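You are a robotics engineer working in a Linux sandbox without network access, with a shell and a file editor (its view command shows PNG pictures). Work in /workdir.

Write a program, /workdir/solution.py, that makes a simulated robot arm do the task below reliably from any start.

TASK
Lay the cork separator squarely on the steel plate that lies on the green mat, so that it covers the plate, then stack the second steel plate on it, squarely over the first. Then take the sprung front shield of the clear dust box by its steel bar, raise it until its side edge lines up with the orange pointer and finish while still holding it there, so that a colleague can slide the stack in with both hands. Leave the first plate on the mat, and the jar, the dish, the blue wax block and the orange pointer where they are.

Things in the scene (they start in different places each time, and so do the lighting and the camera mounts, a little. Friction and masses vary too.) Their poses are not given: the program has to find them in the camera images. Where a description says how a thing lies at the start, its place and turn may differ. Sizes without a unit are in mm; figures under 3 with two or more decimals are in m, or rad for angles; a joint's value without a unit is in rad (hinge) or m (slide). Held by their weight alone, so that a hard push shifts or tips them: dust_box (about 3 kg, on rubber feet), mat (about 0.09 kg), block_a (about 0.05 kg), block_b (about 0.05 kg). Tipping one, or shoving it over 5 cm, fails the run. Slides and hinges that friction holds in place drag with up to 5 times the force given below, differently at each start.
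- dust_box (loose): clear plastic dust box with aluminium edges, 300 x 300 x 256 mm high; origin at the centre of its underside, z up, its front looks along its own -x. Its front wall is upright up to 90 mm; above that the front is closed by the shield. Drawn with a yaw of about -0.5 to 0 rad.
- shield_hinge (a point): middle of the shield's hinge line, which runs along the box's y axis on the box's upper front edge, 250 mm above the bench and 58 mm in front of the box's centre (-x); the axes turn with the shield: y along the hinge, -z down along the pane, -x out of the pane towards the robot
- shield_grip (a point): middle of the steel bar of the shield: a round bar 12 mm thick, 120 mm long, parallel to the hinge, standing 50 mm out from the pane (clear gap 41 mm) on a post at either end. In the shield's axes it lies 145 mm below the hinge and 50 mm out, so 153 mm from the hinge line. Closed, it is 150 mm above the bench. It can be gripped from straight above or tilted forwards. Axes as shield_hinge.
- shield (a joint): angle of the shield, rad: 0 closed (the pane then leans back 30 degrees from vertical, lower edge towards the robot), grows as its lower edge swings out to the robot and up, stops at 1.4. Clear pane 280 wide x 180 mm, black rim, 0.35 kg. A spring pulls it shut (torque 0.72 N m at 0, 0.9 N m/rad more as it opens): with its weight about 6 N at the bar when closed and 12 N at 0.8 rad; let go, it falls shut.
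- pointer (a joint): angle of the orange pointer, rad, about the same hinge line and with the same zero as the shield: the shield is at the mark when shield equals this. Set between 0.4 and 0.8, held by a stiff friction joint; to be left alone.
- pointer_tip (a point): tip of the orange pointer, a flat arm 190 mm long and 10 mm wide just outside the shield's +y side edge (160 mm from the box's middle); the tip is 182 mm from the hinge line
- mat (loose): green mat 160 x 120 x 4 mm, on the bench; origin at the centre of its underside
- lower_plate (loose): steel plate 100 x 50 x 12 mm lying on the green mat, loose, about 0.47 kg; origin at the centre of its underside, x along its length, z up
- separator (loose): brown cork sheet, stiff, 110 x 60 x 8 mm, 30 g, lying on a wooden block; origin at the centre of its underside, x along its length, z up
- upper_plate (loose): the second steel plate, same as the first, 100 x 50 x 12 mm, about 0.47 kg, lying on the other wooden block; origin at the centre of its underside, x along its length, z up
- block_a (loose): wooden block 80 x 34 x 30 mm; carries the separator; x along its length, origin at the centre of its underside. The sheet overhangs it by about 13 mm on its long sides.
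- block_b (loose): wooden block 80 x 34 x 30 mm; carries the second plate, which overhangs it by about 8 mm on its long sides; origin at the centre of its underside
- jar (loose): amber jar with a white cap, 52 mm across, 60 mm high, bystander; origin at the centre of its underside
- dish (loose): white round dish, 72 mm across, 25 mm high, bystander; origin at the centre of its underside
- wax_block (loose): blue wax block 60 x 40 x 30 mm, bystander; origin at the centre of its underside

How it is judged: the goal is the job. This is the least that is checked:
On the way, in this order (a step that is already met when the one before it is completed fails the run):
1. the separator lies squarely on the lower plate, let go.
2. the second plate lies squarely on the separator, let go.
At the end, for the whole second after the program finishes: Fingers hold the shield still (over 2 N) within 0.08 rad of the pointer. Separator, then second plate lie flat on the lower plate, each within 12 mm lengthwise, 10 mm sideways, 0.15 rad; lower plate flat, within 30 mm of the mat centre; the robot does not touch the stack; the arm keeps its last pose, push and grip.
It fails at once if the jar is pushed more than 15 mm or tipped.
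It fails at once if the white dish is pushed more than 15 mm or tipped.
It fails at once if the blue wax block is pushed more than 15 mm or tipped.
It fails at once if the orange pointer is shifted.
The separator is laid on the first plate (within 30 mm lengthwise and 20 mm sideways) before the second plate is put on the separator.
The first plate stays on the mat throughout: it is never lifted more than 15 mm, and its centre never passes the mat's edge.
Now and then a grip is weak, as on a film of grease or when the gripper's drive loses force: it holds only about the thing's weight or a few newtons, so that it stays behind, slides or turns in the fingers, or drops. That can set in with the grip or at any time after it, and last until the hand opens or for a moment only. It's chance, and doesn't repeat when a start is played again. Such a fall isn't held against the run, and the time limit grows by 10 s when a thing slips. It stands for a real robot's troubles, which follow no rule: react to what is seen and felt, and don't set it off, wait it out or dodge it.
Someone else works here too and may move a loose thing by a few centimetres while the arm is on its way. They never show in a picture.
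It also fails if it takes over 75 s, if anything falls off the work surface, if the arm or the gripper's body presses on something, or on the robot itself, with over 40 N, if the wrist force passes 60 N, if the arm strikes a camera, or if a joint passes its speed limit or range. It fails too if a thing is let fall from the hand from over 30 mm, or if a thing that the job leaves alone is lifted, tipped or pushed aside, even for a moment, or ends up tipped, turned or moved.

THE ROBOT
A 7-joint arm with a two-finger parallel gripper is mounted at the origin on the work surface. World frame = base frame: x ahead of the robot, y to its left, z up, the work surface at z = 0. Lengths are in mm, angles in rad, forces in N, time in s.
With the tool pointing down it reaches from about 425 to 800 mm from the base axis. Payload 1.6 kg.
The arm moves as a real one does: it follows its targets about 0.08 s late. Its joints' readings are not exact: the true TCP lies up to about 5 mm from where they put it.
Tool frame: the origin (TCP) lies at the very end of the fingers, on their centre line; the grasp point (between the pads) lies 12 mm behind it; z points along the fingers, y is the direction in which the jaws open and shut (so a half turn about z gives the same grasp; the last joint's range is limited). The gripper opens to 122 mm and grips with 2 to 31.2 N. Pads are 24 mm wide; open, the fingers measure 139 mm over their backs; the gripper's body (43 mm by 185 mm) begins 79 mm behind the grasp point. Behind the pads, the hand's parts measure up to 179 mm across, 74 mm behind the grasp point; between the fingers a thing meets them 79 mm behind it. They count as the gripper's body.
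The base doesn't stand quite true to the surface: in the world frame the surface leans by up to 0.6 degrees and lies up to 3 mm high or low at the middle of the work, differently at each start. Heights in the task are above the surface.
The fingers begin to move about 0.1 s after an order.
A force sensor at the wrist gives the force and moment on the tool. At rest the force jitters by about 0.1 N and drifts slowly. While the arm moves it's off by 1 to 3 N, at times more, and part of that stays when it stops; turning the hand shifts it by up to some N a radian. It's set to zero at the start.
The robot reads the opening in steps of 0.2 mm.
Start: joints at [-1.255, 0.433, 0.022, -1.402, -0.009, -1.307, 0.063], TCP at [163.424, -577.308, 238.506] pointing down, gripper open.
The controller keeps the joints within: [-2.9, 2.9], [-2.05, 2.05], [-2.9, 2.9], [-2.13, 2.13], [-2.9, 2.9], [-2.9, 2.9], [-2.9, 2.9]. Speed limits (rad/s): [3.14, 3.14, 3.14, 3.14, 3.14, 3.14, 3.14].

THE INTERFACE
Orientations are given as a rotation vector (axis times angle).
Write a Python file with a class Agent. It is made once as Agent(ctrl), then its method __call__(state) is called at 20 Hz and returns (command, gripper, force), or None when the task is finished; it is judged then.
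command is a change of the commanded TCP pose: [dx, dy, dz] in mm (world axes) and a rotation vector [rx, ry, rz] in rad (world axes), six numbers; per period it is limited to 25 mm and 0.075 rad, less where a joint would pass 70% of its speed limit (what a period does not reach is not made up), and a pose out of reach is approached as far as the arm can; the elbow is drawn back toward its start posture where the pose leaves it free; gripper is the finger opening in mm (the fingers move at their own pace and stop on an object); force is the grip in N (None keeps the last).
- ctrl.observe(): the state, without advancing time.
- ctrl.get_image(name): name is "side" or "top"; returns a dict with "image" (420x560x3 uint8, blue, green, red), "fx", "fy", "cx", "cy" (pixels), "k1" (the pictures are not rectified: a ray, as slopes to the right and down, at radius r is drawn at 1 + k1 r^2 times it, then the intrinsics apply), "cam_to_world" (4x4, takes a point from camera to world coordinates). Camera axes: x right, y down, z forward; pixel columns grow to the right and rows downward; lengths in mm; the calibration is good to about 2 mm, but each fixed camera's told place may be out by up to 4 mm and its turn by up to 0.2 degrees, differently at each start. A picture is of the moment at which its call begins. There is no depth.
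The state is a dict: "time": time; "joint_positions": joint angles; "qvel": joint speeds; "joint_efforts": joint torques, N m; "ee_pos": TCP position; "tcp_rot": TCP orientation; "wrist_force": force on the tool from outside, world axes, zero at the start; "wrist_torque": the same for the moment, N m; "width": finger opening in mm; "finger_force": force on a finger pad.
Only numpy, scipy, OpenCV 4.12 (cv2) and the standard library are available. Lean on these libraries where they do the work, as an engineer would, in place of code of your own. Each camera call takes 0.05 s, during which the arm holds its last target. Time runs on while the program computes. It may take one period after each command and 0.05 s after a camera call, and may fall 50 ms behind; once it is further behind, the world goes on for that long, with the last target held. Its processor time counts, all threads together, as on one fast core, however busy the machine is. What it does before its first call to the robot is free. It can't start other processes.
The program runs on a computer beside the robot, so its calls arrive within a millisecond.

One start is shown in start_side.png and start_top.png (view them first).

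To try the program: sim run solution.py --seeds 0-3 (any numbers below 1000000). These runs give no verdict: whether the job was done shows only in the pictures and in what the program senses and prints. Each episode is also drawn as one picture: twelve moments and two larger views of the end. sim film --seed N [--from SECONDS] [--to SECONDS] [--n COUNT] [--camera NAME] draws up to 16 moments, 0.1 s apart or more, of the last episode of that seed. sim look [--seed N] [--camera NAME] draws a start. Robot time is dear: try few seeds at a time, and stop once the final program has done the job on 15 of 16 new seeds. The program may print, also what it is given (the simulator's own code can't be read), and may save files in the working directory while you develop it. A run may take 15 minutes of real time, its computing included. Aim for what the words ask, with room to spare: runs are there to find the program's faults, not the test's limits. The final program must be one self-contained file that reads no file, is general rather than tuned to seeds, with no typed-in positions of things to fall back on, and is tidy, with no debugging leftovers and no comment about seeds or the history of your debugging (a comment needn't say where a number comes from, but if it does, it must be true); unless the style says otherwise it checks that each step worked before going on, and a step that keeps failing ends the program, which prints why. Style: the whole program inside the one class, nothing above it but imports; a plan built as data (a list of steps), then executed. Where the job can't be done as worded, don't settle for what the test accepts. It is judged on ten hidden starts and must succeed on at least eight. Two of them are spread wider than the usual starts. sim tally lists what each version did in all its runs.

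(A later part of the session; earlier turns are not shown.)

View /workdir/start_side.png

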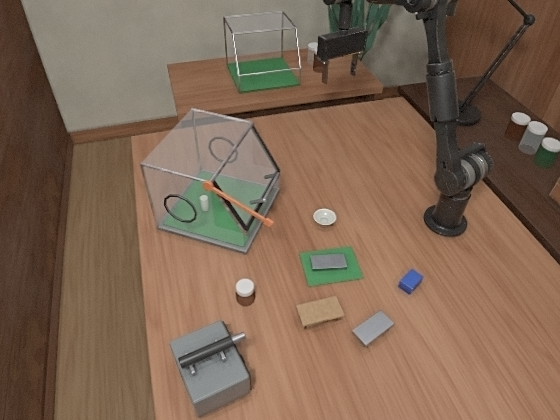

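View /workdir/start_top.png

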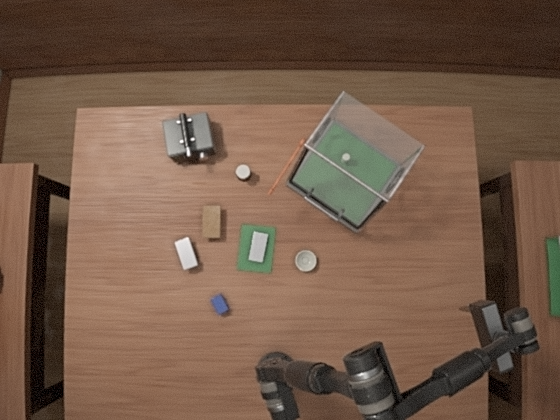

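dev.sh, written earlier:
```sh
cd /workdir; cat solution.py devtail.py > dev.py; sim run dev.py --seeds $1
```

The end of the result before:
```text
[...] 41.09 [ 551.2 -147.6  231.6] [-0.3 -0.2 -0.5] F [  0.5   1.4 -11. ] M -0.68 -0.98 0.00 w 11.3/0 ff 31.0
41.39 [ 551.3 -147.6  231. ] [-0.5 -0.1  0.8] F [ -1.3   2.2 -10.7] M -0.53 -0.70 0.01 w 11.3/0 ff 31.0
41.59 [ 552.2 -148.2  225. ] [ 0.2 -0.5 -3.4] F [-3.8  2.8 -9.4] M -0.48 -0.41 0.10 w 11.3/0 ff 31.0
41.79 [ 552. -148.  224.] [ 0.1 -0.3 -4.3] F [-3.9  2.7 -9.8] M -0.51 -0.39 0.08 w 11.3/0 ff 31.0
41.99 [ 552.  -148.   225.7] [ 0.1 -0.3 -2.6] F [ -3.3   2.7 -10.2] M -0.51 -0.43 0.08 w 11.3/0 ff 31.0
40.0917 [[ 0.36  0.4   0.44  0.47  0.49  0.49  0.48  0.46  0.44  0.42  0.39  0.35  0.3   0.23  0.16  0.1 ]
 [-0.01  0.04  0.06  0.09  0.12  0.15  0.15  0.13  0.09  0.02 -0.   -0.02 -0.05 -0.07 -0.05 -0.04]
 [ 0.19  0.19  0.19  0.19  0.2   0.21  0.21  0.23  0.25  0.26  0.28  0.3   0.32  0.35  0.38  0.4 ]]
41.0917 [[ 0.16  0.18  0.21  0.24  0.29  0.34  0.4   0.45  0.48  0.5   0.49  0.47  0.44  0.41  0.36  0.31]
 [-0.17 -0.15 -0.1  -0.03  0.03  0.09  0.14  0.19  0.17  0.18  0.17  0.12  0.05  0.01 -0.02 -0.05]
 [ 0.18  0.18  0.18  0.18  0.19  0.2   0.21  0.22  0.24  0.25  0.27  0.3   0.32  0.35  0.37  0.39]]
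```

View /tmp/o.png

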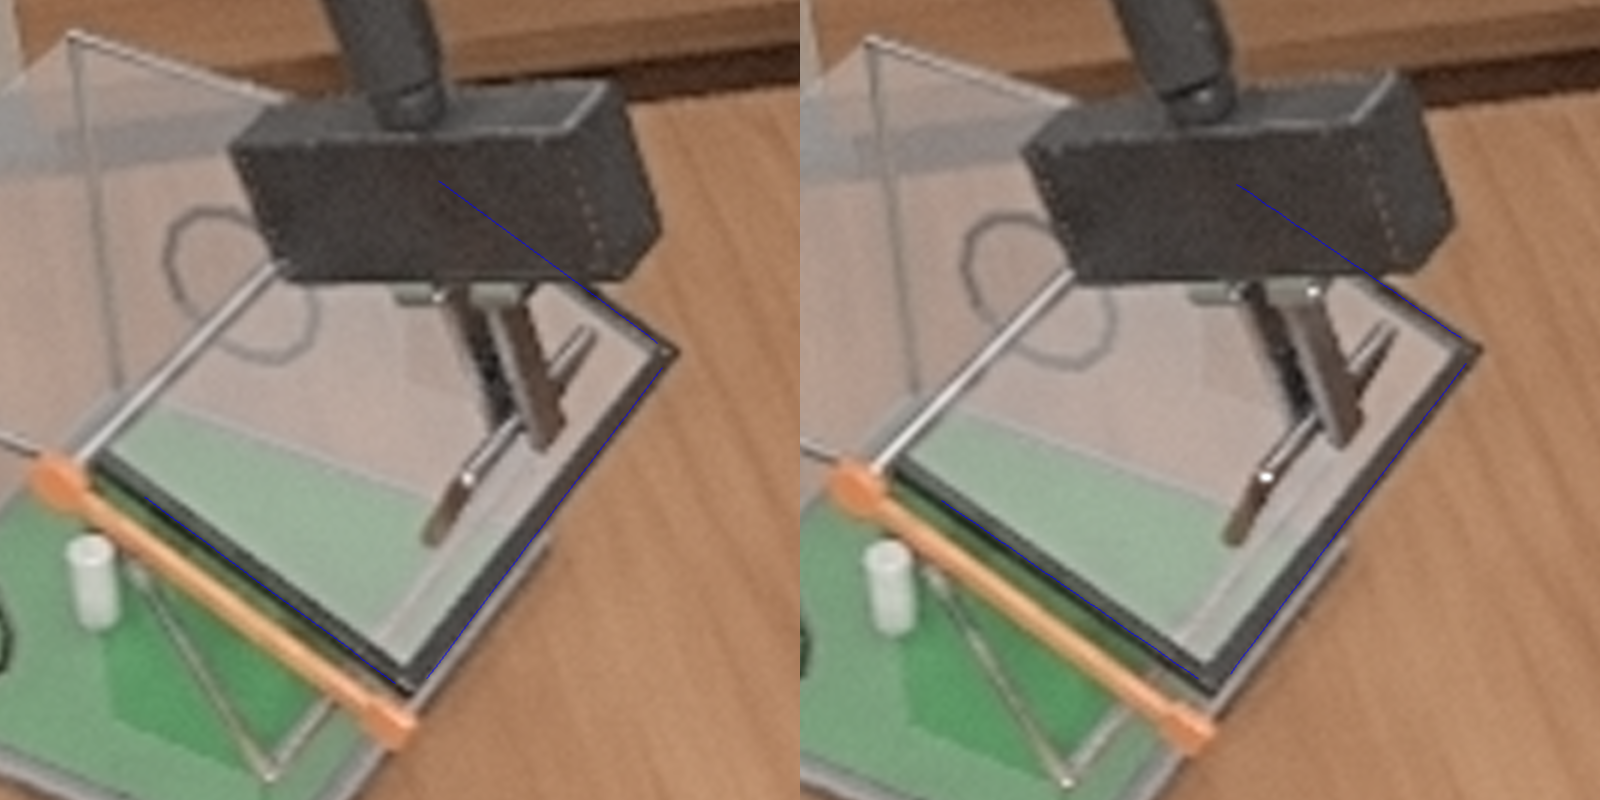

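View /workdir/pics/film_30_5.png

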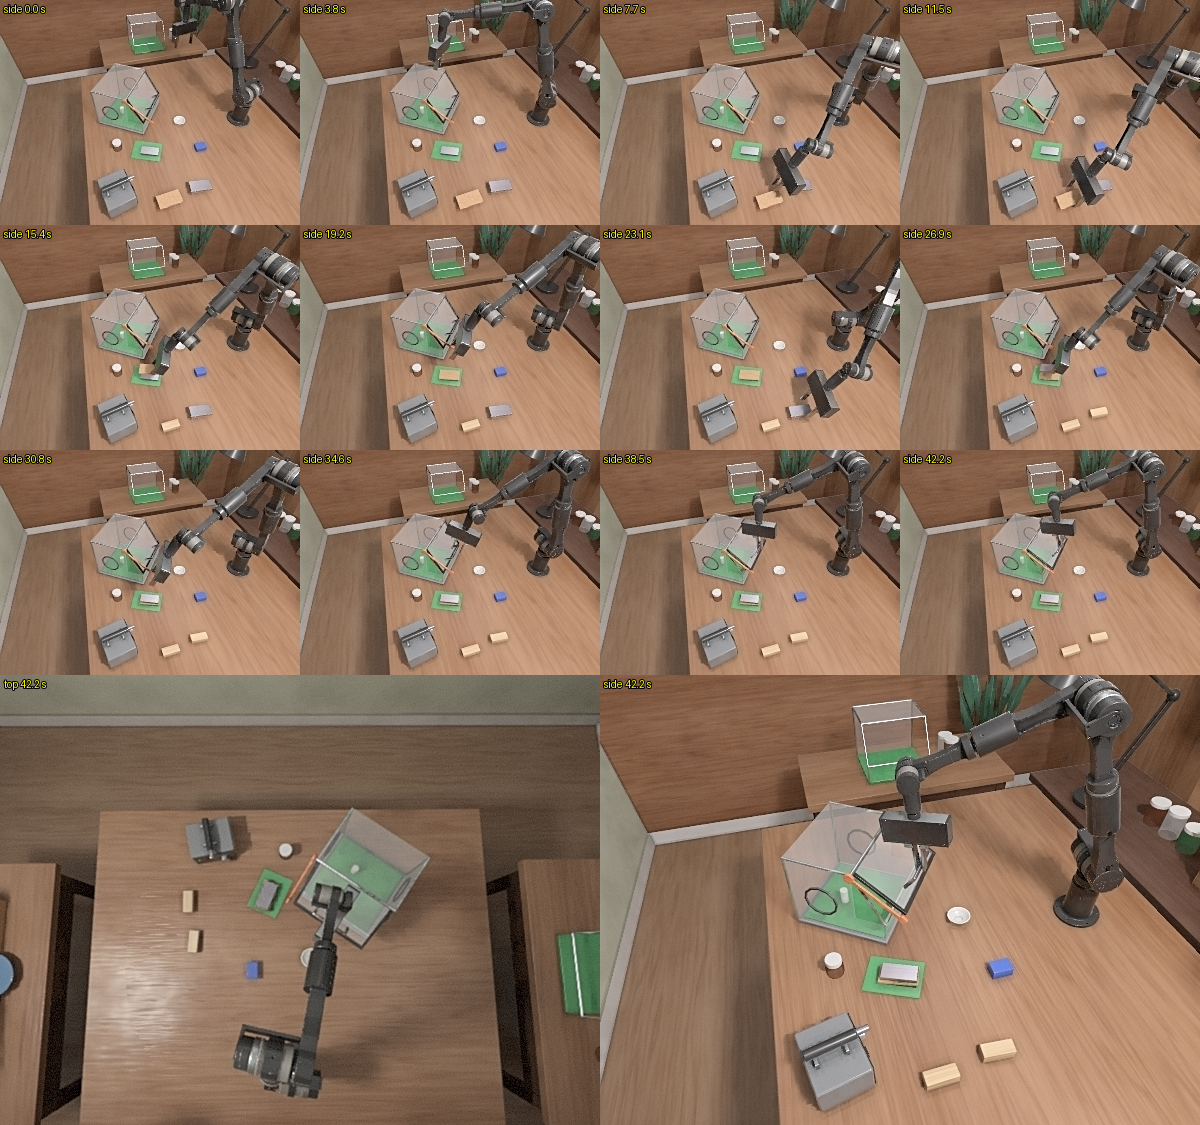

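```bash
cd /workdir; python3 - <<'E'
import pickle,numpy as np
np.set_printoptions(precision=3,suppress=True,linewidth=200)
L=pickle.load(open('logs/514_157.pkl','rb'))[0]
for st,p,_,_ in L:
    if 5.6<st['time']<8.3 : print(round(st['time'],2),(st['ee_pos']-p).round(1),st['joint_positions'],st['joint_efforts'].round(1)[:4])
E
```

```text
5.62 [-11.6 -34.2  41.4] [ 0.336  0.13   0.316 -1.688 -0.05  -1.327  1.065] [ 1.8 -5.8 -1.   5.1]
5.67 [-11.3 -34.3  46.5] [ 0.344  0.138  0.308 -1.713 -0.052 -1.294  1.066] [ 1.8 -5.7 -1.   5.1]
5.72 [-11.3 -34.   50.1] [ 0.352  0.149  0.3   -1.741 -0.055 -1.255  1.069] [ 1.7 -6.  -1.1  5.2]
5.78 [-11.3 -33.9  52.2] [ 0.361  0.162  0.292 -1.772 -0.058 -1.211  1.072] [ 1.6 -6.2 -1.1  5.2]
5.83 [-11.3 -34.   52.6] [ 0.37   0.178  0.283 -1.803 -0.063 -1.165  1.077] [ 1.7 -6.6 -1.1  5.3]
5.88 [-11.3 -34.1  51.3] [ 0.379  0.197  0.275 -1.834 -0.068 -1.117  1.081] [ 1.7 -7.2 -1.1  5.3]
5.92 [-11.4 -34.2  48.3] [ 0.388  0.217  0.267 -1.863 -0.074 -1.069  1.087] [ 1.7 -7.8 -1.1  5.3]
5.97 [-11.5 -34.3  43.9] [ 0.396  0.239  0.259 -1.89  -0.08  -1.022  1.093] [ 1.8 -8.5 -1.1  5.3]
6.03 [-11.6 -34.4  38.2] [ 0.404  0.26   0.25  -1.912 -0.086 -0.98   1.098] [ 1.8 -9.2 -1.1  5.3]
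6.08 [-11.8 -34.6  31.7] [ 0.412  0.28   0.242 -1.931 -0.092 -0.942  1.103] [ 1.8 -9.8 -1.2  5.2]
6.12 [-11.9 -34.8  24.8] [ 0.419  0.298  0.235 -1.946 -0.096 -0.91   1.107] [  1.8 -10.3  -1.2   5.1]
6.17 [-11.9 -35.   18. ] [ 0.425  0.312  0.228 -1.957 -0.1   -0.885  1.11 ] [  2.  -10.9  -1.1   4.9]
6.22 [-12. -35.  12.] [ 0.431  0.323  0.222 -1.964 -0.102 -0.867  1.111] [  1.9 -10.9  -1.2   4.9]
6.28 [-12.  -34.8   7.6] [ 0.436  0.33   0.216 -1.969 -0.102 -0.855  1.111] [  1.9 -10.8  -1.2   4.7]
6.33 [-12.  -34.5   5.8] [ 0.442  0.334  0.21  -1.97  -0.102 -0.849  1.111] [  1.9 -10.4  -1.2   4.6]
6.47 [-12.9 -31.9   7.9] [ 0.452  0.336  0.205 -1.97  -0.102 -0.845  1.11 ] [ 1.9 -9.2 -1.2  4.1]
6.53 [-13.4 -30.5  13.3] [ 0.455  0.337  0.204 -1.97  -0.101 -0.843  1.109] [ 1.8 -8.3 -1.3  3.9]
6.58 [-13.7 -29.4  18.9] [ 0.462  0.34   0.199 -1.972 -0.1   -0.836  1.108] [ 1.6 -7.6 -1.3  3.5]
6.62 [-14.3 -28.6  21.7] [ 0.469  0.348  0.193 -1.976 -0.1   -0.824  1.108] [ 1.6 -7.7 -1.3  3.6]
6.67 [-15.3 -28.   20.4] [ 0.476  0.359  0.187 -1.982 -0.1   -0.808  1.108] [ 1.6 -9.  -1.5  3.9]
6.72 [-16.2 -27.8  15.5] [ 0.483  0.372  0.18  -1.989 -0.101 -0.791  1.108] [  1.6 -10.3  -1.6   4.1]
6.78 [-16.8 -28.    9.4] [ 0.488  0.383  0.175 -1.994 -0.101 -0.776  1.108] [  1.6 -11.4  -1.7   4.2]
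6.83 [-16.9 -28.6   5.2] [ 0.492  0.39   0.169 -1.997 -0.102 -0.767  1.108] [  1.8 -11.8  -1.6   4.3]
6.88 [-16.4 -29.2   3.5] [ 0.495  0.393  0.164 -1.998 -0.102 -0.763  1.108] [  1.8 -11.   -1.5   4.1]
6.92 [-15.6 -29.6   3.3] [ 0.498  0.394  0.159 -1.998 -0.101 -0.761  1.107] [  1.8 -10.1  -1.5   4.7]
6.97 [-15.9 -30.4   3.1] [ 0.5    0.394  0.155 -1.998 -0.098 -0.761  1.105] [  1.8 -10.   -1.5   5.2]
7.03 [-16.  -30.9   3. ] [ 0.503  0.394  0.151 -1.998 -0.096 -0.761  1.103] [  1.8 -10.1  -1.5   5.8]
7.08 [-16.1 -31.3   2.9] [ 0.505  0.395  0.147 -1.998 -0.094 -0.76   1.1  ] [ 1.7 -9.4 -1.5  7.5]
7.12 [-16.7 -31.8   2.3] [ 0.507  0.397  0.143 -1.996 -0.092 -0.763  1.098] [ 1.6 -8.4 -1.3  8.9]
7.17 [-15.2 -30.5   1.2] [ 0.509  0.403  0.141 -1.989 -0.089 -0.767  1.095] [ 1.8 -9.1 -1.2  9.7]
7.22 [ -9.8 -25.9   0.4] [ 0.509  0.412  0.141 -1.977 -0.086 -0.763  1.092] [  1.8 -11.7  -1.8   7.6]
7.28 [ -5.4 -22.5   0.6] [ 0.51   0.417  0.139 -1.967 -0.084 -0.76   1.089] [  1.8 -11.7  -2.    6. ]
7.33 [ -4.6 -22.4   0.7] [ 0.512  0.418  0.136 -1.964 -0.082 -0.762  1.087] [  1.8 -10.4  -1.6   7.6]
7.38 [ -4.8 -23.    0.4] [ 0.514  0.419  0.132 -1.964 -0.08  -0.763  1.085] [  1.8 -10.8  -1.6   8. ]
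7.42 [ -4.6 -23.3   0.5] [ 0.516  0.42   0.129 -1.963 -0.078 -0.763  1.083] [  1.8 -10.3  -1.5   8.2]
7.47 [ -4.1 -23.3   0.7] [ 0.518  0.421  0.125 -1.96  -0.076 -0.766  1.082] [ 2.5 -9.6 -1.1  8.4]
7.53 [ -3.9 -22.7   0.8] [ 0.523  0.425  0.121 -1.953 -0.075 -0.775  1.082] [  2.4 -10.1  -1.1   8.3]
7.58 [ -2.  -18.9   0.5] [ 0.529  0.43   0.119 -1.945 -0.074 -0.775  1.083] [  2.3 -11.5  -1.2   7.7]
7.62 [ -0.  -12.8   0.4] [ 0.534  0.433  0.121 -1.94  -0.072 -0.768  1.082] [  1.6 -11.4  -2.1   7.6]
7.67 [-0.9 -9.7  0.8] [ 0.541  0.434  0.119 -1.937 -0.071 -0.77   1.083] [  1.6 -10.8  -1.9   7.5]
7.72 [-3.  -8.2  0.7] [ 0.549  0.434  0.116 -1.937 -0.069 -0.772  1.082] [  1.4 -10.7  -1.8   8.2]
7.78 [-4.  -7.   0.4] [ 0.552  0.435  0.114 -1.936 -0.067 -0.772  1.079] [  0.5 -10.7  -2.9   8.2]
7.83 [-2.9 -8.1  0.6] [ 0.554  0.436  0.11  -1.934 -0.066 -0.774  1.079] [  1.8 -10.1  -1.4   8.3]
7.88 [-1.9 -9.1  0.6] [ 0.554  0.439  0.106 -1.929 -0.065 -0.78   1.08 ] [  1.8 -10.4  -1.6   8.1]
7.92 [-0.1 -9.2  0.2] [ 0.554  0.443  0.103 -1.924 -0.064 -0.784  1.084] [  1.8 -11.5  -1.8   8. ]
7.97 [ 2.7 -8.5  0. ] [ 0.555  0.446  0.1   -1.92  -0.063 -0.779  1.086] [  2.8 -11.7  -1.1   7.9]
8.03 [ 3.6 -7.1  0.3] [ 0.558  0.447  0.097 -1.918 -0.061 -0.778  1.086] [  2.1 -11.1  -1.6   7.3]
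8.07 [ 2.6 -6.4  0.2] [ 0.562  0.447  0.095 -1.917 -0.059 -0.779  1.086] [  1.6 -10.9  -2.    8. ]
8.12 [ 2.  -6.   0.1] [ 0.565  0.447  0.093 -1.917 -0.058 -0.78   1.085] [  1.6 -11.2  -2.    8.1]
8.18 [ 1.8 -5.8  0.1] [ 0.567  0.448  0.091 -1.917 -0.056 -0.78   1.084] [  1.6 -11.   -1.9   8. ]
8.22 [ 1.7 -5.8  1.2] [ 0.569  0.448  0.088 -1.916 -0.055 -0.78   1.082] [  1.8 -11.   -1.8   8. ]
8.28 [ 1.6 -5.8  2.3] [ 0.572  0.448  0.085 -1.916 -0.053 -0.78   1.08 ] [  1.7 -10.6  -1.8   7.9]
```

```bash
cd /workdir; cat > ed.py <<'E'
s=open('/workdir/solution.py').read()
def rep(a,b):
    global s
    assert s.count(a)==1,(s.count(a),a)
    s=s.replace(a,b)
def block(a,b,new):
    global s
    i=s.index(a); j=s.index(b,i) if b else len(s); s=s[:i]+new+s[j:]
def save(): open('/workdir/solution.py','w').write(s)
E
python3 - <<'E'
from ed import *
block("        distance, angle = np.linalg.norm(pos - self.pos)","        before = np.array(self.state",'''        path = np.array([p for p, _ in self.between((self.pos, self.rot), (pos, rot), np.linspace(0, 1, 9))])
        distance = 8 * np.linalg.norm(np.diff(path, axis=0), axis=1).max()
        twist = (rot * self.rot.inv()).as_rotvec()
        swing = np.arctan2(pos[1], pos[0]) - np.arctan2(self.pos[1], self.pos[0])
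        seconds = max(distance / 255, np.sqrt(distance / (130 if self.held else 220)), np.linalg.norm(twist) / 0.7,
                      abs(swing) / 0.9, abs(swing - twist[2]) / 0.9, 0.2)
''')
rep('''            yield from self.move(*pose)

''','''            yield from self.move(*pose)
            if np.linalg.norm(self.pos - self.state["ee_pos"]) > 13:
                yield from self.settle(4)

''')
# coarse search: hidden stretches of the outline count neither for nor against
block("            score = np.zeros((size, size), np.float32)","            inside = (2 * a","""            score, weight = np.zeros((2, size, size), np.float32)
            for u, v, kernel, places in ((cos, sin, (1, stroke), ends), (-sin, cos, (stroke, 1), sides)):
                strength, sight = 0, aligned(seen, kernel)
                for (gx, gy), _, _ in layers:
                    edge = aligned(cv2.addWeighted(gx, u, gy, v, 0), kernel)
                    strength += cv2.log(1 + cv2.transform(edge * edge, np.full((1, 3), 400.0)))
                for dx, dy in places:
                    score += np.roll(strength, (-round(dy), -round(dx)), (0, 1))
                    weight += np.roll(sight, (-round(dy), -round(dx)), (0, 1))
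            score /= weight + 3
""")
block("    def has_moved","    def step_back",'''    def resight(self, name, hidden=()):
        """Looks for a thing at and round its last place; returns how far it has moved."""
        known = self.poses[name]
        views = self.look(hidden)
        pose, score, _ = self.refine(views, name, known)
        if score < self.CLEAR_FIT and not known[4:].any():
            elsewhere, other_score, _ = self.find(views, name, known, known[2], 90, 3)
            if other_score > 1.1 * score:
                pose, score = elsewhere, other_score
        self.require(score > self.GOOD_FIT, f"cannot see the {name}")
        moved = np.linalg.norm(self.offset(pose, known) * [1, 1, 40])
        if moved > self.STILL:
            self.poses[name] = pose
        return moved

''')
rep("    ATTEMPTS = 4","    STILL = 3.5  # a thing seen to move less than this is taken to be where it was\n    ATTEMPTS = 4")
rep("            if not self.has_moved(name):","            if self.resight(name) < self.STILL:")
rep("if not self.has_moved(support, [self.held_solid()]):","if self.resight(support, [self.held_solid()]) < self.STILL:")
block("        if self.has_moved(name):","        top, rot =",'''        moved = self.resight(name)
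        pose = self.facing(np.r_[self.poses[name][:2], pose[2], self.poses[name][3:]], goal[3])
        if moved > 10:
            yield from self.move(self.pos - 25 * down)
            yield from self.move(*self.tool_pose(pose, (shift, lean, -37)), limit=8)
''')
block("        previous = np.inf","        raise self.Failure(\"the shield does not stay",'''        previous = np.inf
        for _ in range(8):
            yield from self.wait(0.5)
            angle, contrast = self.fit_shield(self.look()[1], self.side_box)
            self.require(contrast > 0.15, "cannot see the shield")
            self.require(self.shield - angle < 0.12, "the bar slides in the fingers")
            if abs(angle - self.pointer) > 0.025:
                yield from self.swing_shield(self.shield + 0.5 * (self.pointer - angle))
            elif abs(angle - previous) < 0.012:
                return
            previous = angle
''')
rep("np.arange(-0.06, 1.1, 0.01)","np.arange(-0.06, 1.1, 0.005)")
save()
E
cat > t5.py <<'E'
from rp import *
for tag in ('514_157','615_84'):
  R=list(replay(tag)); A0,V,d=R[0]
  for A,V,d in R[1:5]:
    for n,c in (('separator',(430,280) if tag[0]=='5' else (590,380)),):
        print(tag,round(A.state['time'],1),A.find(V,n,np.array(c),38,90,3))
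E
python3 t5.py; python3 - <<'E'
from util import *
exec(open('solution.py').read())
np.set_printoptions(precision=1,suppress=True,linewidth=200)
for d in load():
    class C:
        def get_image(s,n): return d[n][0]
    A=Agent(C()); A.state=d['st']; A.wait=lambda t:iter(())
    list(A.survey()); print(*[A.poses[n][:2] for n in('lower_plate','separator','upper_plate')],end=' | ')
E
time sh dev.sh 3,6-12
```

```text
514_157 6.3 (array([423.08, 279.05,  38.  ,  -0.39,   0.  ,   0.  ]), np.float64(1.0427549610967222), np.float64(0.8))
514_157 9.9 (array([398.5 , 225.98,  38.  ,  -0.54,   0.  ,   0.  ]), np.float64(0.5403045933011666), np.float64(0.5))
514_157 12.5 (array([419.46, 275.84,  38.  ,  -0.39,   0.  ,   0.  ]), np.float64(1.031804084777832), np.float64(1.0))
514_157 14.6 (array([419.54, 276.28,  38.  ,  -0.39,   0.  ,   0.  ]), np.float64(0.9361397552490235), np.float64(0.85))
615_84 6.9 (array([588.74, 386.37,  38.  ,   0.06,   0.  ,   0.  ]), np.float64(1.514274991791824), np.float64(0.9))
615_84 10.3 (array([587.76, 385.24,  38.  ,   0.11,   0.  ,   0.  ]), np.float64(1.5005609130859374), np.float64(0.75))
615_84 15.1 (array([568.42, 402.78,  38.  ,   0.  ,   0.  ,   0.  ]), np.float64(0.5887094497680664), np.float64(1.0))
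615_84 17.0 (array([568.8 , 402.83,  38.  ,   0.  ,   0.  ,   0.  ]), np.float64(0.5874038696289062), np.float64(1.0))
[491.9 -27.3] [535.9 247.7] [392.4 325.5] | [429.4 183.1] [533.1 308.2] [643.5 227.4] | [506.4 216. ] [519.9 348.5] [419.6 413.3] | [578.2  81.2] [560.1 190.7] [394.5 313.6] | [603.2  96.3] [588.8 386.5] [429.8 366.8] | [521.5 180.5] [423.2 278.6] [647.  209.1] | [466.6  62.4] [585.3 172.8] [466.7 378.8] | [677.   75.7] [536.6 234.2] [538.9 353.2] | [482.7 141.3] [655.8 208.1] [476.5 330.2] | [468.1  66.3] [603. 275.] [336.4 311.9] | [491.9 156.7] [568.7 366. ] [419.7 331.7] | [439.  162.1] [651.8 160.7] [516.5 409.4] | [516.8   8.4] [557.5 237.9] [607.4 372.9] | [441.7  39.3] [555.9 296.1] [549.6 183.9] | [633.9  52.1] [511.4 234.6] [450.6 158.4] | [433.6  64.8] [533.3 218.4] [356.6 290. ] | [516.5 -37.8] [573.3 349.9] [524.6 188.4] | [580.4  46.3] [628.9 293.1] [410.2 259.5] | [547.4 140.6] [510.6 268.8] [498.4 396.5] | [473.9  54.6] [510.2 191.9] [396.5 406.6] | [470.3 -74.2] [555.2 144.8] [392.  257.7] | [581.1  15.7] [628.3 255.7] [405.  387.3] | [565.3  74.7] [609.9 235.3] [370.1 274.8] | [663.7  81. ] [479.1 300.7] [630.4 299.5] | seed 3: ran (41.6 s, 1.2 s of it while the program computed)
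  peaks (forces smoothed over 0.04 s; joint_speed as a share of its limit): {'wrist_N': 9.63, 'joint_speed': 0.48}
  printed:
    0.0 >> survey hs [0. 0. 0.]
         0.1 find lower_plate [521.52 180.56  16.     0.67] d  score 1.07 seen 1.00
         0.1 find separator [423.03 278.7   38.    -0.39] d  score 1.04 seen 1.00
         0.1 find upper_plate [646.71 209.2   42.    -0.65] d  score 1.39 seen 1.00
    0.1 >> pick separator hs [0. 0. 0.]
         7.3 refine separator [422.73 279.09  38.    -0.4    0.     0.  ] d [-0.43  0.24 -0.01] score 0.94 seen 0.80
         10.3 refine separator [419.08 275.69  38.    -0.36   0.     0.  ] d [-2.53 -4.29  0.03] score 0.88 seen 0.60
         10.3 find separator [418.95 275.61  38.    -0.36] d [-2.61 -4.41  0.03] score 0.88 seen 0.60
    13.6 >> lay separator hs [0.   0.   0.13]
         15.2 refine lower_plate [522.26 178.98  16.     0.67   0.     0.  ] d [-0.4 -1.7  0. ] score 1.18 seen 0.44
         16.9 find separator [521.34 180.78  24.     0.67] d [0.   0.28 0.  ] score 1.19 seen 0.80
    17.9 >> check separator hs [0.   0.   0.13]
         18.9 find separator [521.18 180.73  24.     0.66] d [-0.15  0.34 -0.01] score 1.09 seen 1.00
    18.9 >> pick plate hs [0.   0.   0.13]
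         20.9 refine upper_plate [647.33 208.29  42.    -0.66   0.     0.  ] d [ 1.04 -0.35 -0.01] score 1.43 seen 0.56
         23.4 refine upper_plate [648.27 210.06  42.    -0.62   0.     0.  ] d [0.72 1.62 0.03] score 1.37 seen 0.44
    25.7 >> lay plate hs [ 0.    0.   -2.81]
         27.7 refine separator [521.13 180.97  24.     0.66   0.     0.  ] d [0.1  0.22 0.  ] score 1.13 seen 0.75
         29.4 find upper_plate [521.36 180.72  36.     0.67] d [-0.02  0.22  0.  ] score 1.41 seen 0.67
    30.6 >> check plate hs [ 0.    0.   -2.81]
         31.4 find upper_plate [521.4  180.6   36.     0.67] d [-0.06  0.11  0.  ] score 1.16 seen 1.00
    31.4 >> grip bar hs [ 0.    0.   -2.81]
         box [ 623.02 -214.63    0.     -0.46] 2.24 [ 623.12 -214.58    0.     -0.46]
    37.4 >> raise shield hs [-0.26  0.13 -2.9 ]
         shield 0.420 c 0.82 ptr 0.427 cmd 0.427 F [ 3.3  -3.69 -7.13] [-0.26  0.13 -2.9 ]
         shield 0.420 c 0.83 ptr 0.427 cmd 0.427 F [ 2.69 -4.3  -6.51] [-0.26  0.13 -2.9 ]
    The stack is built and the shield is held at the pointer.
    log 514_157
seed 6: ran (40.3 s, 1.25 s of it while the program computed)
  peaks (forces smoothed over 0.04 s; joint_speed as a share of its limit): {'wrist_N': 12.59, 'joint_speed': 0.45}
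  printed:
    0.0 >> survey hs [0. 0. 0.]
         0.1 find lower_plate [466.83  62.48  16.    -0.11] d  score 1.15 seen 1.00
         0.1 find separator [585.26 172.73  38.    -0.27] d  score 1.15 seen 1.00
         0.1 find upper_plate [466.78 378.78  42.     0.29] d  score 1.40 seen 1.00
    0.1 >> pick separator hs [0. 0. 0.]
         grasp (-8, -0.08)
         6.2 refine separator [585.05 172.56  38.    -0.27   0.     0.  ] d [-0.16 -0.22 -0.01] score 1.16 seen 0.85
         8.6 refine separator [586.17 174.26  38.    -0.3    0.     0.  ] d [ 0.48  1.71 -0.03] score 1.02 seen 0.70
    11.4 >> lay separator hs [ 0.    0.   -5.58]
         12.7 refine lower_plate [466.52  62.12  16.    -0.11   0.     0.  ] d [-0.26 -0.39 -0.  ] score 1.28 seen 0.56
         14.3 find separator [468.06  62.13  24.    -0.11] d [ 1.26 -0.21  0.  ] score 0.95 seen 0.50
    15.4 >> check separator hs [ 0.    0.   -5.58]
         16.4 find separator [468.74  61.63  24.    -0.11] d [ 1.99 -0.63  0.  ] score 1.09 seen 1.00
    16.4 >> pick plate hs [ 0.    0.   -5.58]
         17.9 refine upper_plate [466.34 378.74  42.     0.3    0.     0.  ] d [-0.44  0.09  0.01] score 1.34 seen 0.89
         20.8 refine upper_plate [466.39 378.83  42.     0.3    0.     0.  ] d [-0.36  0.16  0.01] score 1.44 seen 0.94
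    23.6 >> lay plate hs [ 0.    0.   -7.15]
         25.4 refine separator [468.59  62.3   24.    -0.1    0.     0.  ] d [-0.22  0.65  0.02] score 1.29 seen 0.60
         27.1 find upper_plate [466.86  62.16  36.    -0.11] d [ 0.07 -0.31  0.  ] score 1.18 seen 0.56
    28.1 >> check plate hs [ 0.    0.   -7.15]
         29.1 find upper_plate [467.7   61.53  36.    -0.1 ] d [ 0.98 -0.84  0.01] score 1.20 seen 1.00
    29.1 >> grip bar hs [ 0.    0.   -7.15]
         box [ 715.62 -199.38    0.     -0.55] 2.19 [ 714.72 -200.23    0.     -0.56]
    35.0 >> raise shield hs [-0.93  0.59 -7.49]
         shield 0.785 c 0.80 ptr 0.809 cmd 0.809 F [ 3.3  -2.32 -9.59] [-1.46  0.92 -7.49]
         shield 0.785 c 0.80 ptr 0.809 cmd 0.809 F [ 3.1  -2.37 -9.65] [-1.46  0.92 -7.49]
    The stack is built and the shield is held at the pointer.
    log 474_71
seed 7: ran (44.46 s, 1.16 s of it while the program computed)
  peaks (forces smoothed over 0.04 s; joint_speed as a share of its limit): {'wrist_N': 11.53, 'joint_speed': 0.5}
  printed:
    0.0 >> survey hs [0. 0. 0.]
         0.1 find lower_plate [676.85  75.56  16.     0.79] d  score 1.19 seen 1.00
         0.1 find separator [536.6  234.06  38.     0.25] d  score 1.25 seen 1.00
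         0.1 find upper_plate [538.54 353.09  42.    -0.09] d  score 1.28 seen 1.00
    0.1 >> pick separator hs [0. 0. 0.]
         7.0 refine separator [537.1  234.19  38.     0.24   0.     0.  ] d [ 0.52  0.01 -0.02] score 1.31 seen 0.95
         9.6 refine separator [535.46 233.37  38.     0.26   0.     0.  ] d [-1.27 -0.39  0.01] score 1.33 seen 0.85
    12.8 >> lay separator hs [ 0.    0.   -6.54]
         14.3 refine lower_plate [677.05  75.05  16.     0.78   0.     0.  ] d [-0.22 -0.5  -0.01] score 1.29 seen 0.44
         16.0 find separator [675.32  77.45  24.     0.79] d [ 0.28  2.42 -0.  ] score 1.11 seen 0.75
    17.1 >> check separator hs [ 0.    0.   -6.54]
         18.0 find separator [675.89  76.92  24.     0.82] d [0.29 1.64 0.03] score 1.14 seen 1.00
    18.0 >> pick plate hs [ 0.    0.   -6.54]
         19.7 refine upper_plate [538.45 353.17  42.    -0.1    0.     0.  ] d [-0.1   0.08 -0.01] score 1.20 seen 0.83
         22.2 refine upper_plate [538.3  353.31  42.    -0.11   0.     0.  ] d [-0.26  0.2  -0.02] score 1.25 seen 0.78
    24.4 >> lay plate hs [ 0.    0.   -7.89]
         26.3 refine separator [675.58  77.19  24.     0.81   0.     0.  ] d [-0.02  0.41 -0.01] score 1.09 seen 0.70
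         29.1 find upper_plate [679.07  79.72  36.     0.79] d [ 4.52  1.34 -0.  ] score 1.26 seen 0.67
         31.6 find upper_plate [676.15  74.4   36.     0.79] d [-1.32 -0.32 -0.  ] score 1.14 seen 0.61
    32.7 >> check plate hs [-0.95  0.94 -7.89]
         33.6 find upper_plate [676.98  74.46  36.     0.79] d [-0.69 -0.87 -0.  ] score 1.25 seen 1.00
    33.6 >> grip bar hs [-0.95  0.94 -7.89]
         box [ 625.63 -307.77    0.     -0.63] 2.44 [ 625.63 -307.77    0.     -0.63]
    40.0 >> raise shield hs [-0.7   0.76 -7.79]
         shield 0.525 c 0.72 ptr 0.517 cmd 0.517 F [-1.45 -0.55 -9.68] [-0.7   0.76 -7.79]
         shield 0.520 c 0.71 ptr 0.517 cmd 0.517 F [-1.75 -0.53 -9.65] [-0.7   0.76 -7.79]
    The stack is built and the shield is held at the pointer.
    log 665_70
seed 8: ran (44.59 s, 1.19 s of it while the program computed)
  peaks (forces smoothed over 0.04 s; joint_speed as a share of its limit): {'wrist_N': 9.48, 'joint_speed': 0.55}
  printed:
    0.0 >> survey hs [0. 0. 0.]
         0.1 find lower_plate [468.06  66.2   16.    -0.18] d  score 1.25 seen 1.00
         0.1 find separator [602.81 275.21  38.    -0.11] d  score 1.14 seen 1.00
         0.1 find upper_plate [336.3  311.81  42.     0.38] d  score 1.50 seen 1.00
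    0.1 >> pick separator hs [0. 0. 0.]
         7.5 refine separator [602.66 274.94  38.    -0.09   0.     0.  ] d [-0.12 -0.28  0.02] score 1.20 seen 0.75
         10.5 refine separator [597.9  272.98  38.    -0.07   0.     0.  ] d [-4.62 -2.77  0.04] score 1.01 seen 0.70
    13.4 >> lay separator hs [ 0.    0.   -2.86]
         15.0 refine lower_plate [467.71  65.88  16.    -0.18   0.     0.  ] d [-0.29 -0.38 -0.  ] score 1.60 seen 0.56
         16.9 find separator [467.49  62.75  24.    -0.18] d [ 0.06 -3.49 -0.  ] score 0.85 seen 0.50
         19.0 find separator [468.8   63.64  24.    -0.18] d [ 1.18 -2.39 -0.  ] score 0.86 seen 0.50
    20.1 >> check separator hs [-0.62 -3.44 -2.86]
         21.0 find separator [470.94  63.25  24.    -0.19] d [ 3.36 -2.39 -0.01] score 0.91 seen 1.00
    21.0 >> pick plate hs [-0.62 -3.44 -2.86]
         22.4 refine upper_plate [335.96 311.89  42.     0.38   0.     0.  ] d [-0.29  0.2   0.  ] score 1.45 seen 0.78
         25.3 refine upper_plate [335.84 311.74  42.     0.37   0.     0.  ] d [-0.46  0.11 -0.  ] score 1.37 seen 0.89
    27.5 >> lay plate hs [-0.62 -3.44 -2.77]
         29.1 refine separator [470.59  63.32  24.    -0.19   0.     0.  ] d [-0.35  0.    0.  ] score 0.93 seen 0.65
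         30.8 find upper_plate [467.45  66.63  36.    -0.18] d [-0.68  0.32 -0.  ] score 1.15 seen 0.56
    31.9 >> check plate hs [-0.62 -3.44 -2.77]
         32.8 find upper_plate [467.92  66.59  36.    -0.17] d [-0.21  0.36  0.01] score 1.35 seen 1.00
    32.8 >> grip bar hs [-0.62 -3.44 -2.77]
         box [ 631.48 -352.11    0.     -0.36] 2.2 [ 631.34 -352.06    0.     -0.36]
    39.4 >> raise shield hs [-1.6  -3.07 -3.1 ]
         shield 0.745 c 0.63 ptr 0.753 cmd 0.753 F [  0.62  -0.24 -13.91] [-3.14 -2.49 -3.5 ]
         shield 0.745 c 0.62 ptr 0.753 cmd 0.753 F [  0.47   0.13 -13.43] [-3.14 -2.49 -3.5 ]
    The stack is built and the shield is held at the pointer.
    log 480_44
seed 9: ran (44.23 s, 1.08 s of it while the program computed)
  peaks (forces smoothed over 0.04 s; joint_speed as a share of its limit): {'wrist_N': 11.34, 'joint_speed': 0.56}
  printed:
    0.0 >> survey hs [0. 0. 0.]
         0.1 find lower_plate [482.67 141.41  16.    -0.19] d  score 1.10 seen 1.00
         0.1 find separator [655.78 208.14  38.    -0.41] d  score 1.22 seen 1.00
         0.1 find upper_plate [476.53 330.22  42.    -0.08] d  score 1.30 seen 1.00
    0.1 >> pick separator hs [0. 0. 0.]
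         7.2 refine separator [656.06 209.04  38.    -0.4    0.     0.  ] d [-0.1   0.94  0.01] score 1.33 seen 0.70
         10.2 refine separator [652.03 208.28  38.    -0.36   0.     0.  ] d [-3.5  -1.36  0.04] score 1.05 seen 0.55
    13.4 >> lay separator hs [ 0.    0.   -1.49]
         14.7 refine lower_plate [482.21 141.44  16.    -0.2    0.     0.  ] d [-0.46 -0.06 -0.01] score 1.22 seen 0.56
         16.7 find separator [483.6  145.57  24.    -0.19] d [ 0.1   4.27 -0.  ] score 1.03 seen 0.60
         18.5 find separator [483.46 141.2   24.    -0.19] d [ 0.81 -0.05 -0.  ] score 0.96 seen 0.55
    19.6 >> check separator hs [ 0.82  4.19 -1.49]
         20.5 find separator [484.12 141.37  24.    -0.18] d [1.42 0.24 0.01] score 1.06 seen 1.00
    20.5 >> pick plate hs [ 0.82  4.19 -1.49]
         21.6 refine upper_plate [476.64 330.34  42.    -0.08   0.     0.  ] d [ 0.1   0.14 -0.  ] score 1.17 seen 0.89
         24.1 refine upper_plate [476.41 330.64  42.    -0.08   0.     0.  ] d [-0.15  0.41 -0.  ] score 1.08 seen 0.72
    26.4 >> lay plate hs [ 0.82  4.19 -1.8 ]
         27.7 refine separator [483.78 141.71  24.    -0.21   0.     0.  ] d [-0.39  0.28 -0.03] score 1.16 seen 0.60
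         29.4 find upper_plate [481.94 142.72  36.    -0.19] d [-0.97  1.15 -0.  ] score 1.18 seen 0.44
    30.5 >> check plate hs [ 0.82  4.19 -1.8 ]
         31.4 find upper_plate [482.04 141.97  36.    -0.2 ] d [-0.74  0.43 -0.01] score 1.12 seen 1.00
    31.4 >> grip bar hs [ 0.82  4.19 -1.8 ]
         box [ 630.53 -394.39    0.     -0.36] 2.12 [ 630.37 -393.82    0.     -0.36]
    38.2 >> raise shield hs [ 0.82  4.19 -1.8 ]
         shield 0.660 c 0.41 ptr 0.692 cmd 0.692 F [-0.59  1.17 -9.44] [ 0.82  4.19 -1.8 ]
         shield 0.680 c 0.39 ptr 0.692 cmd 0.708 F [-0.84  1.39 -9.24] [ 0.82  4.19 -1.8 ]
         shield 0.680 c 0.38 ptr 0.692 cmd 0.708 F [-0.52  2.49 -9.2 ] [ 0.82  4.19 -1.8 ]
    The stack is built and the shield is held at the pointer.
    log 490_150
seed 10: ran (41.69 s, 1.14 s of it while the program computed)
  peaks (forces smoothed over 0.04 s; joint_speed as a share of its limit): {'wrist_N': 9.05, 'joint_speed': 0.5}
  printed:
    0.0 >> survey hs [0. 0. 0.]
         0.1 find lower_plate [439.02 162.11  16.    -0.4 ] d  score 1.03 seen 1.00
         0.1 find separator [651.71 160.67  38.    -0.59] d  score 1.02 seen 1.00
         0.1 find upper_plate [516.58 409.55  42.     0.2 ] d  score 1.22 seen 1.00
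    0.1 >> pick separator hs [0. 0. 0.]
         6.4 refine separator [651.5  161.7   38.    -0.58   0.     0.  ] d [-0.75  0.74  0.01] score 1.10 seen 0.70
         9.3 refine separator [647.28 160.97  38.    -0.57   0.     0.  ] d [-3.86 -2.21  0.02] score 1.09 seen 0.60
    11.8 >> lay separator hs [ 0.    0.   -5.24]
         13.2 refine lower_plate [439.28 161.91  16.    -0.4    0.     0.  ] d [ 0.31 -0.09 -0.  ] score 1.06 seen 0.56
         14.8 find separator [441.35 162.07  24.    -0.4 ] d [ 2.17  0.87 -0.  ] score 0.92 seen 0.65
    15.9 >> check separator hs [ 0.    0.   -5.24]
         16.8 find separator [441.6  161.83  24.    -0.4 ] d [ 2.48  0.75 -0.  ] score 1.17 seen 1.00
    16.8 >> pick plate hs [ 0.    0.   -5.24]
         18.1 refine upper_plate [516.12 409.21  42.     0.23   0.     0.  ] d [-0.51 -0.24  0.03] score 1.23 seen 0.94
         20.6 refine upper_plate [515.28 408.9   42.     0.24   0.     0.  ] d [-1.41 -0.38  0.04] score 1.17 seen 0.89
    22.8 >> lay plate hs [ 0.    0.   -7.18]
         24.4 refine separator [441.86 162.21  24.    -0.38   0.     0.  ] d [0.09 0.45 0.02] score 1.24 seen 0.55
         26.0 find upper_plate [437.89 162.95  36.    -0.4 ] d [-1.37  0.33 -0.  ] score 0.97 seen 0.56
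    27.1 >> check plate hs [ 0.    0.   -7.18]
         28.0 find upper_plate [438.16 162.78  36.    -0.4 ] d [-1.05  0.28  0.  ] score 0.98 seen 1.00
    28.0 >> grip bar hs [ 0.    0.   -7.18]
         box [ 746.67 -325.21    0.     -0.68] 1.75 [ 747.37 -324.44    0.     -0.68]
    34.8 >> raise shield hs [-1.46  1.17 -7.76]
         shield 0.565 c 0.39 ptr 0.613 cmd 0.613 F [ 4.59 -1.81 -8.25] [-4.1   3.29 -9.29]
         shield 0.585 c 0.37 ptr 0.613 cmd 0.637 F [ 4.64 -2.08 -9.18] [-4.13  3.31 -9.29]
         shield 0.605 c 0.35 ptr 0.613 cmd 0.651 F [ 4.35 -1.75 -9.56] [-4.2   3.37 -9.3 ]
         shield 0.605 c 0.35 ptr 0.613 cmd 0.651 F [ 4.   -1.85 -9.25] [-4.2   3.37 -9.3 ]
    The stack is built and the shield is held at the pointer.
    log 434_174
seed 11: ran (43.7 s, 1.15 s of it while the program computed)
  peaks (forces smoothed over 0.04 s; joint_speed as a share of its limit): {'wrist_N': 9.09, 'joint_speed': 0.34}
  printed:
    0.0 >> survey hs [0. 0. 0.]
         0.1 find lower_plate [516.77   8.04  16.     0.7 ] d  score 1.18 seen 1.00
         0.1 find separator [557.49 237.96  38.     0.17] d  score 1.07 seen 1.00
         0.1 find upper_plate [607.48 372.74  42.     0.13] d  score 1.41 seen 1.00
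    0.1 >> pick separator hs [0. 0. 0.]
         grasp (10, 0.16)
         7.1 refine separator [556.9  238.7   38.     0.15   0.     0.  ] d [-0.45  0.83 -0.01] score 1.15 seen 0.70
         10.8 refine separator [552.47 237.68  38.     0.14   0.     0.  ] d [-5.    0.56 -0.02] score 1.05 seen 0.70
    14.1 >> lay separator hs [0.   0.   0.84]
         15.6 refine lower_plate [516.7    7.87  16.     0.72   0.     0.  ] d [-0.16 -0.09  0.02] score 1.23 seen 0.56
         17.6 find separator [516.46  10.63  24.     0.7 ] d [1.42 2.18 0.  ] score 1.01 seen 0.80
    18.7 >> check separator hs [0.   0.   0.84]
         19.6 find separator [516.51  10.96  24.     0.72] d [1.67 2.4  0.02] score 0.89 seen 1.00
    19.6 >> pick plate hs [0.   0.   0.84]
         grasp (10, 0.16)
         21.4 refine upper_plate [606.81 372.81  42.     0.14   0.     0.  ] d [-0.65  0.17  0.  ] score 1.33 seen 0.89
         25.4 refine upper_plate [606.08 372.19  42.     0.14   0.     0.  ] d [-1.46 -0.35  0.  ] score 1.38 seen 0.67
    28.1 >> lay plate hs [0.   0.   0.45]
         29.9 refine separator [516.64  10.34  24.     0.74   0.     0.  ] d [-0.3  -0.55  0.02] score 0.90 seen 0.65
         31.6 find upper_plate [516.35  10.37  36.     0.7 ] d [1.17 2.05 0.  ] score 1.35 seen 0.67
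    32.8 >> check plate hs [0.   0.   0.45]
         33.6 find upper_plate [516.44  11.28  36.     0.7 ] d [ 1.82  2.69 -0.  ] score 1.25 seen 1.00
    33.6 >> grip bar hs [0.   0.   0.45]
         box [ 662.15 -245.62    0.     -0.73] 1.93 [ 660.55 -245.49    0.     -0.73]
    38.4 >> raise shield hs [-1.52  1.37 -0.18]
         shield 0.425 c 0.47 ptr 0.453 cmd 0.453 F [ 4.21 -4.64 -8.38] [-2.09  1.89 -0.54]
         shield 0.445 c 0.44 ptr 0.453 cmd 0.467 F [ 2.2  -6.8  -9.22] [-2.13  1.93 -0.55]
         shield 0.445 c 0.44 ptr 0.453 cmd 0.467 F [ 1.91 -6.65 -8.95] [-2.13  1.93 -0.55]
    The stack is built and the shield is held at the pointer.
    log 507_-5
seed 12: ran (40.57 s, 1.17 s of it while the program computed)
  peaks (forces smoothed over 0.04 s; joint_speed as a share of its limit): {'wrist_N': 10.95, 'joint_speed': 0.4}
  printed:
    0.0 >> survey hs [0. 0. 0.]
         0.1 find lower_plate [491.99 156.75  16.     0.84] d  score 1.35 seen 1.00
         0.1 find separator [568.67 366.14  38.     0.58] d  score 1.46 seen 1.00
         0.1 find upper_plate [419.63 331.58  42.     0.5 ] d  score 1.41 seen 1.00
    0.1 >> pick separator hs [0. 0. 0.]
         7.9 refine separator [568.56 366.19  38.     0.59   0.     0.  ] d [-0.06  0.1   0.01] score 1.58 seen 0.95
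         10.8 refine separator [564.2  363.44  38.     0.57   0.     0.  ] d [-5.22  0.18 -0.01] score 1.42 seen 1.00
    14.0 >> lay separator hs [ 0.    0.   -3.09]
         15.5 refine lower_plate [491.77 156.19  16.     0.83   0.     0.  ] d [-0.56 -0.21 -0.01] score 1.78 seen 0.39
         17.5 find separator [490.67 158.65  24.     0.84] d [ 0.53  2.25 -0.  ] score 1.22 seen 0.80
    18.6 >> check separator hs [ 0.    0.   -3.09]
         19.5 find separator [490.96 159.01  24.     0.84] d [0.99 2.28 0.  ] score 1.22 seen 1.00
    19.5 >> pick plate hs [ 0.    0.   -3.09]
         20.7 refine upper_plate [419.62 331.72  42.     0.51   0.     0.  ] d [0.06 0.12 0.01] score 1.45 seen 0.89
         23.2 refine upper_plate [419.66 331.58  42.     0.5    0.     0.  ] d [ 0.03 -0.02 -0.  ] score 1.39 seen 0.94
    25.5 >> lay plate hs [ 0.    0.   -1.54]
         26.8 refine separator [490.83 158.97  24.     0.83   0.     0.  ] d [-0.12  0.06 -0.01] score 1.45 seen 0.50
         28.4 find upper_plate [491.33 158.6   36.     0.84] d [ 0.93  1.73 -0.  ] score 1.25 seen 0.67
    29.5 >> check plate hs [ 0.    0.   -1.54]
         30.4 find upper_plate [491.8  159.27  36.     0.83] d [ 1.75  1.83 -0.01] score 1.43 seen 1.00
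    30.4 >> grip bar hs [ 0.    0.   -1.54]
         box [ 638.22 -375.77    0.     -0.66] 2.81 [ 638.1  -375.58    0.     -0.66]
    36.0 >> raise shield hs [-1.34  1.04 -2.06]
         shield 0.535 c 0.91 ptr 0.542 cmd 0.542 F [ -3.28   0.79 -10.78] [-1.36  1.06 -2.08]
         shield 0.535 c 0.78 ptr 0.542 cmd 0.542 F [ -3.52   0.51 -10.51] [-1.36  1.06 -2.08]
    The stack is built and the shield is held at the pointer.
    log 493_156
seed 3 drawn, picture: /workdir/pics/film_38_3.png
seed 6 drawn, picture: /workdir/pics/film_38_6.png
seed 7 drawn, picture: /workdir/pics/film_38_7.png
seed 8 drawn, picture: /workdir/pics/film_38_8.png
seed 9 drawn, picture: /workdir/pics/film_38_9.png
seed 10 drawn, picture: /workdir/pics/film_38_10.png
seed 11 drawn, picture: /workdir/pics/film_38_11.png
seed 12 drawn, picture: /workdir/pics/film_38_12.png
8 run

real	1m11.341s
user	0m0.020s
sys	0m0.010s
```

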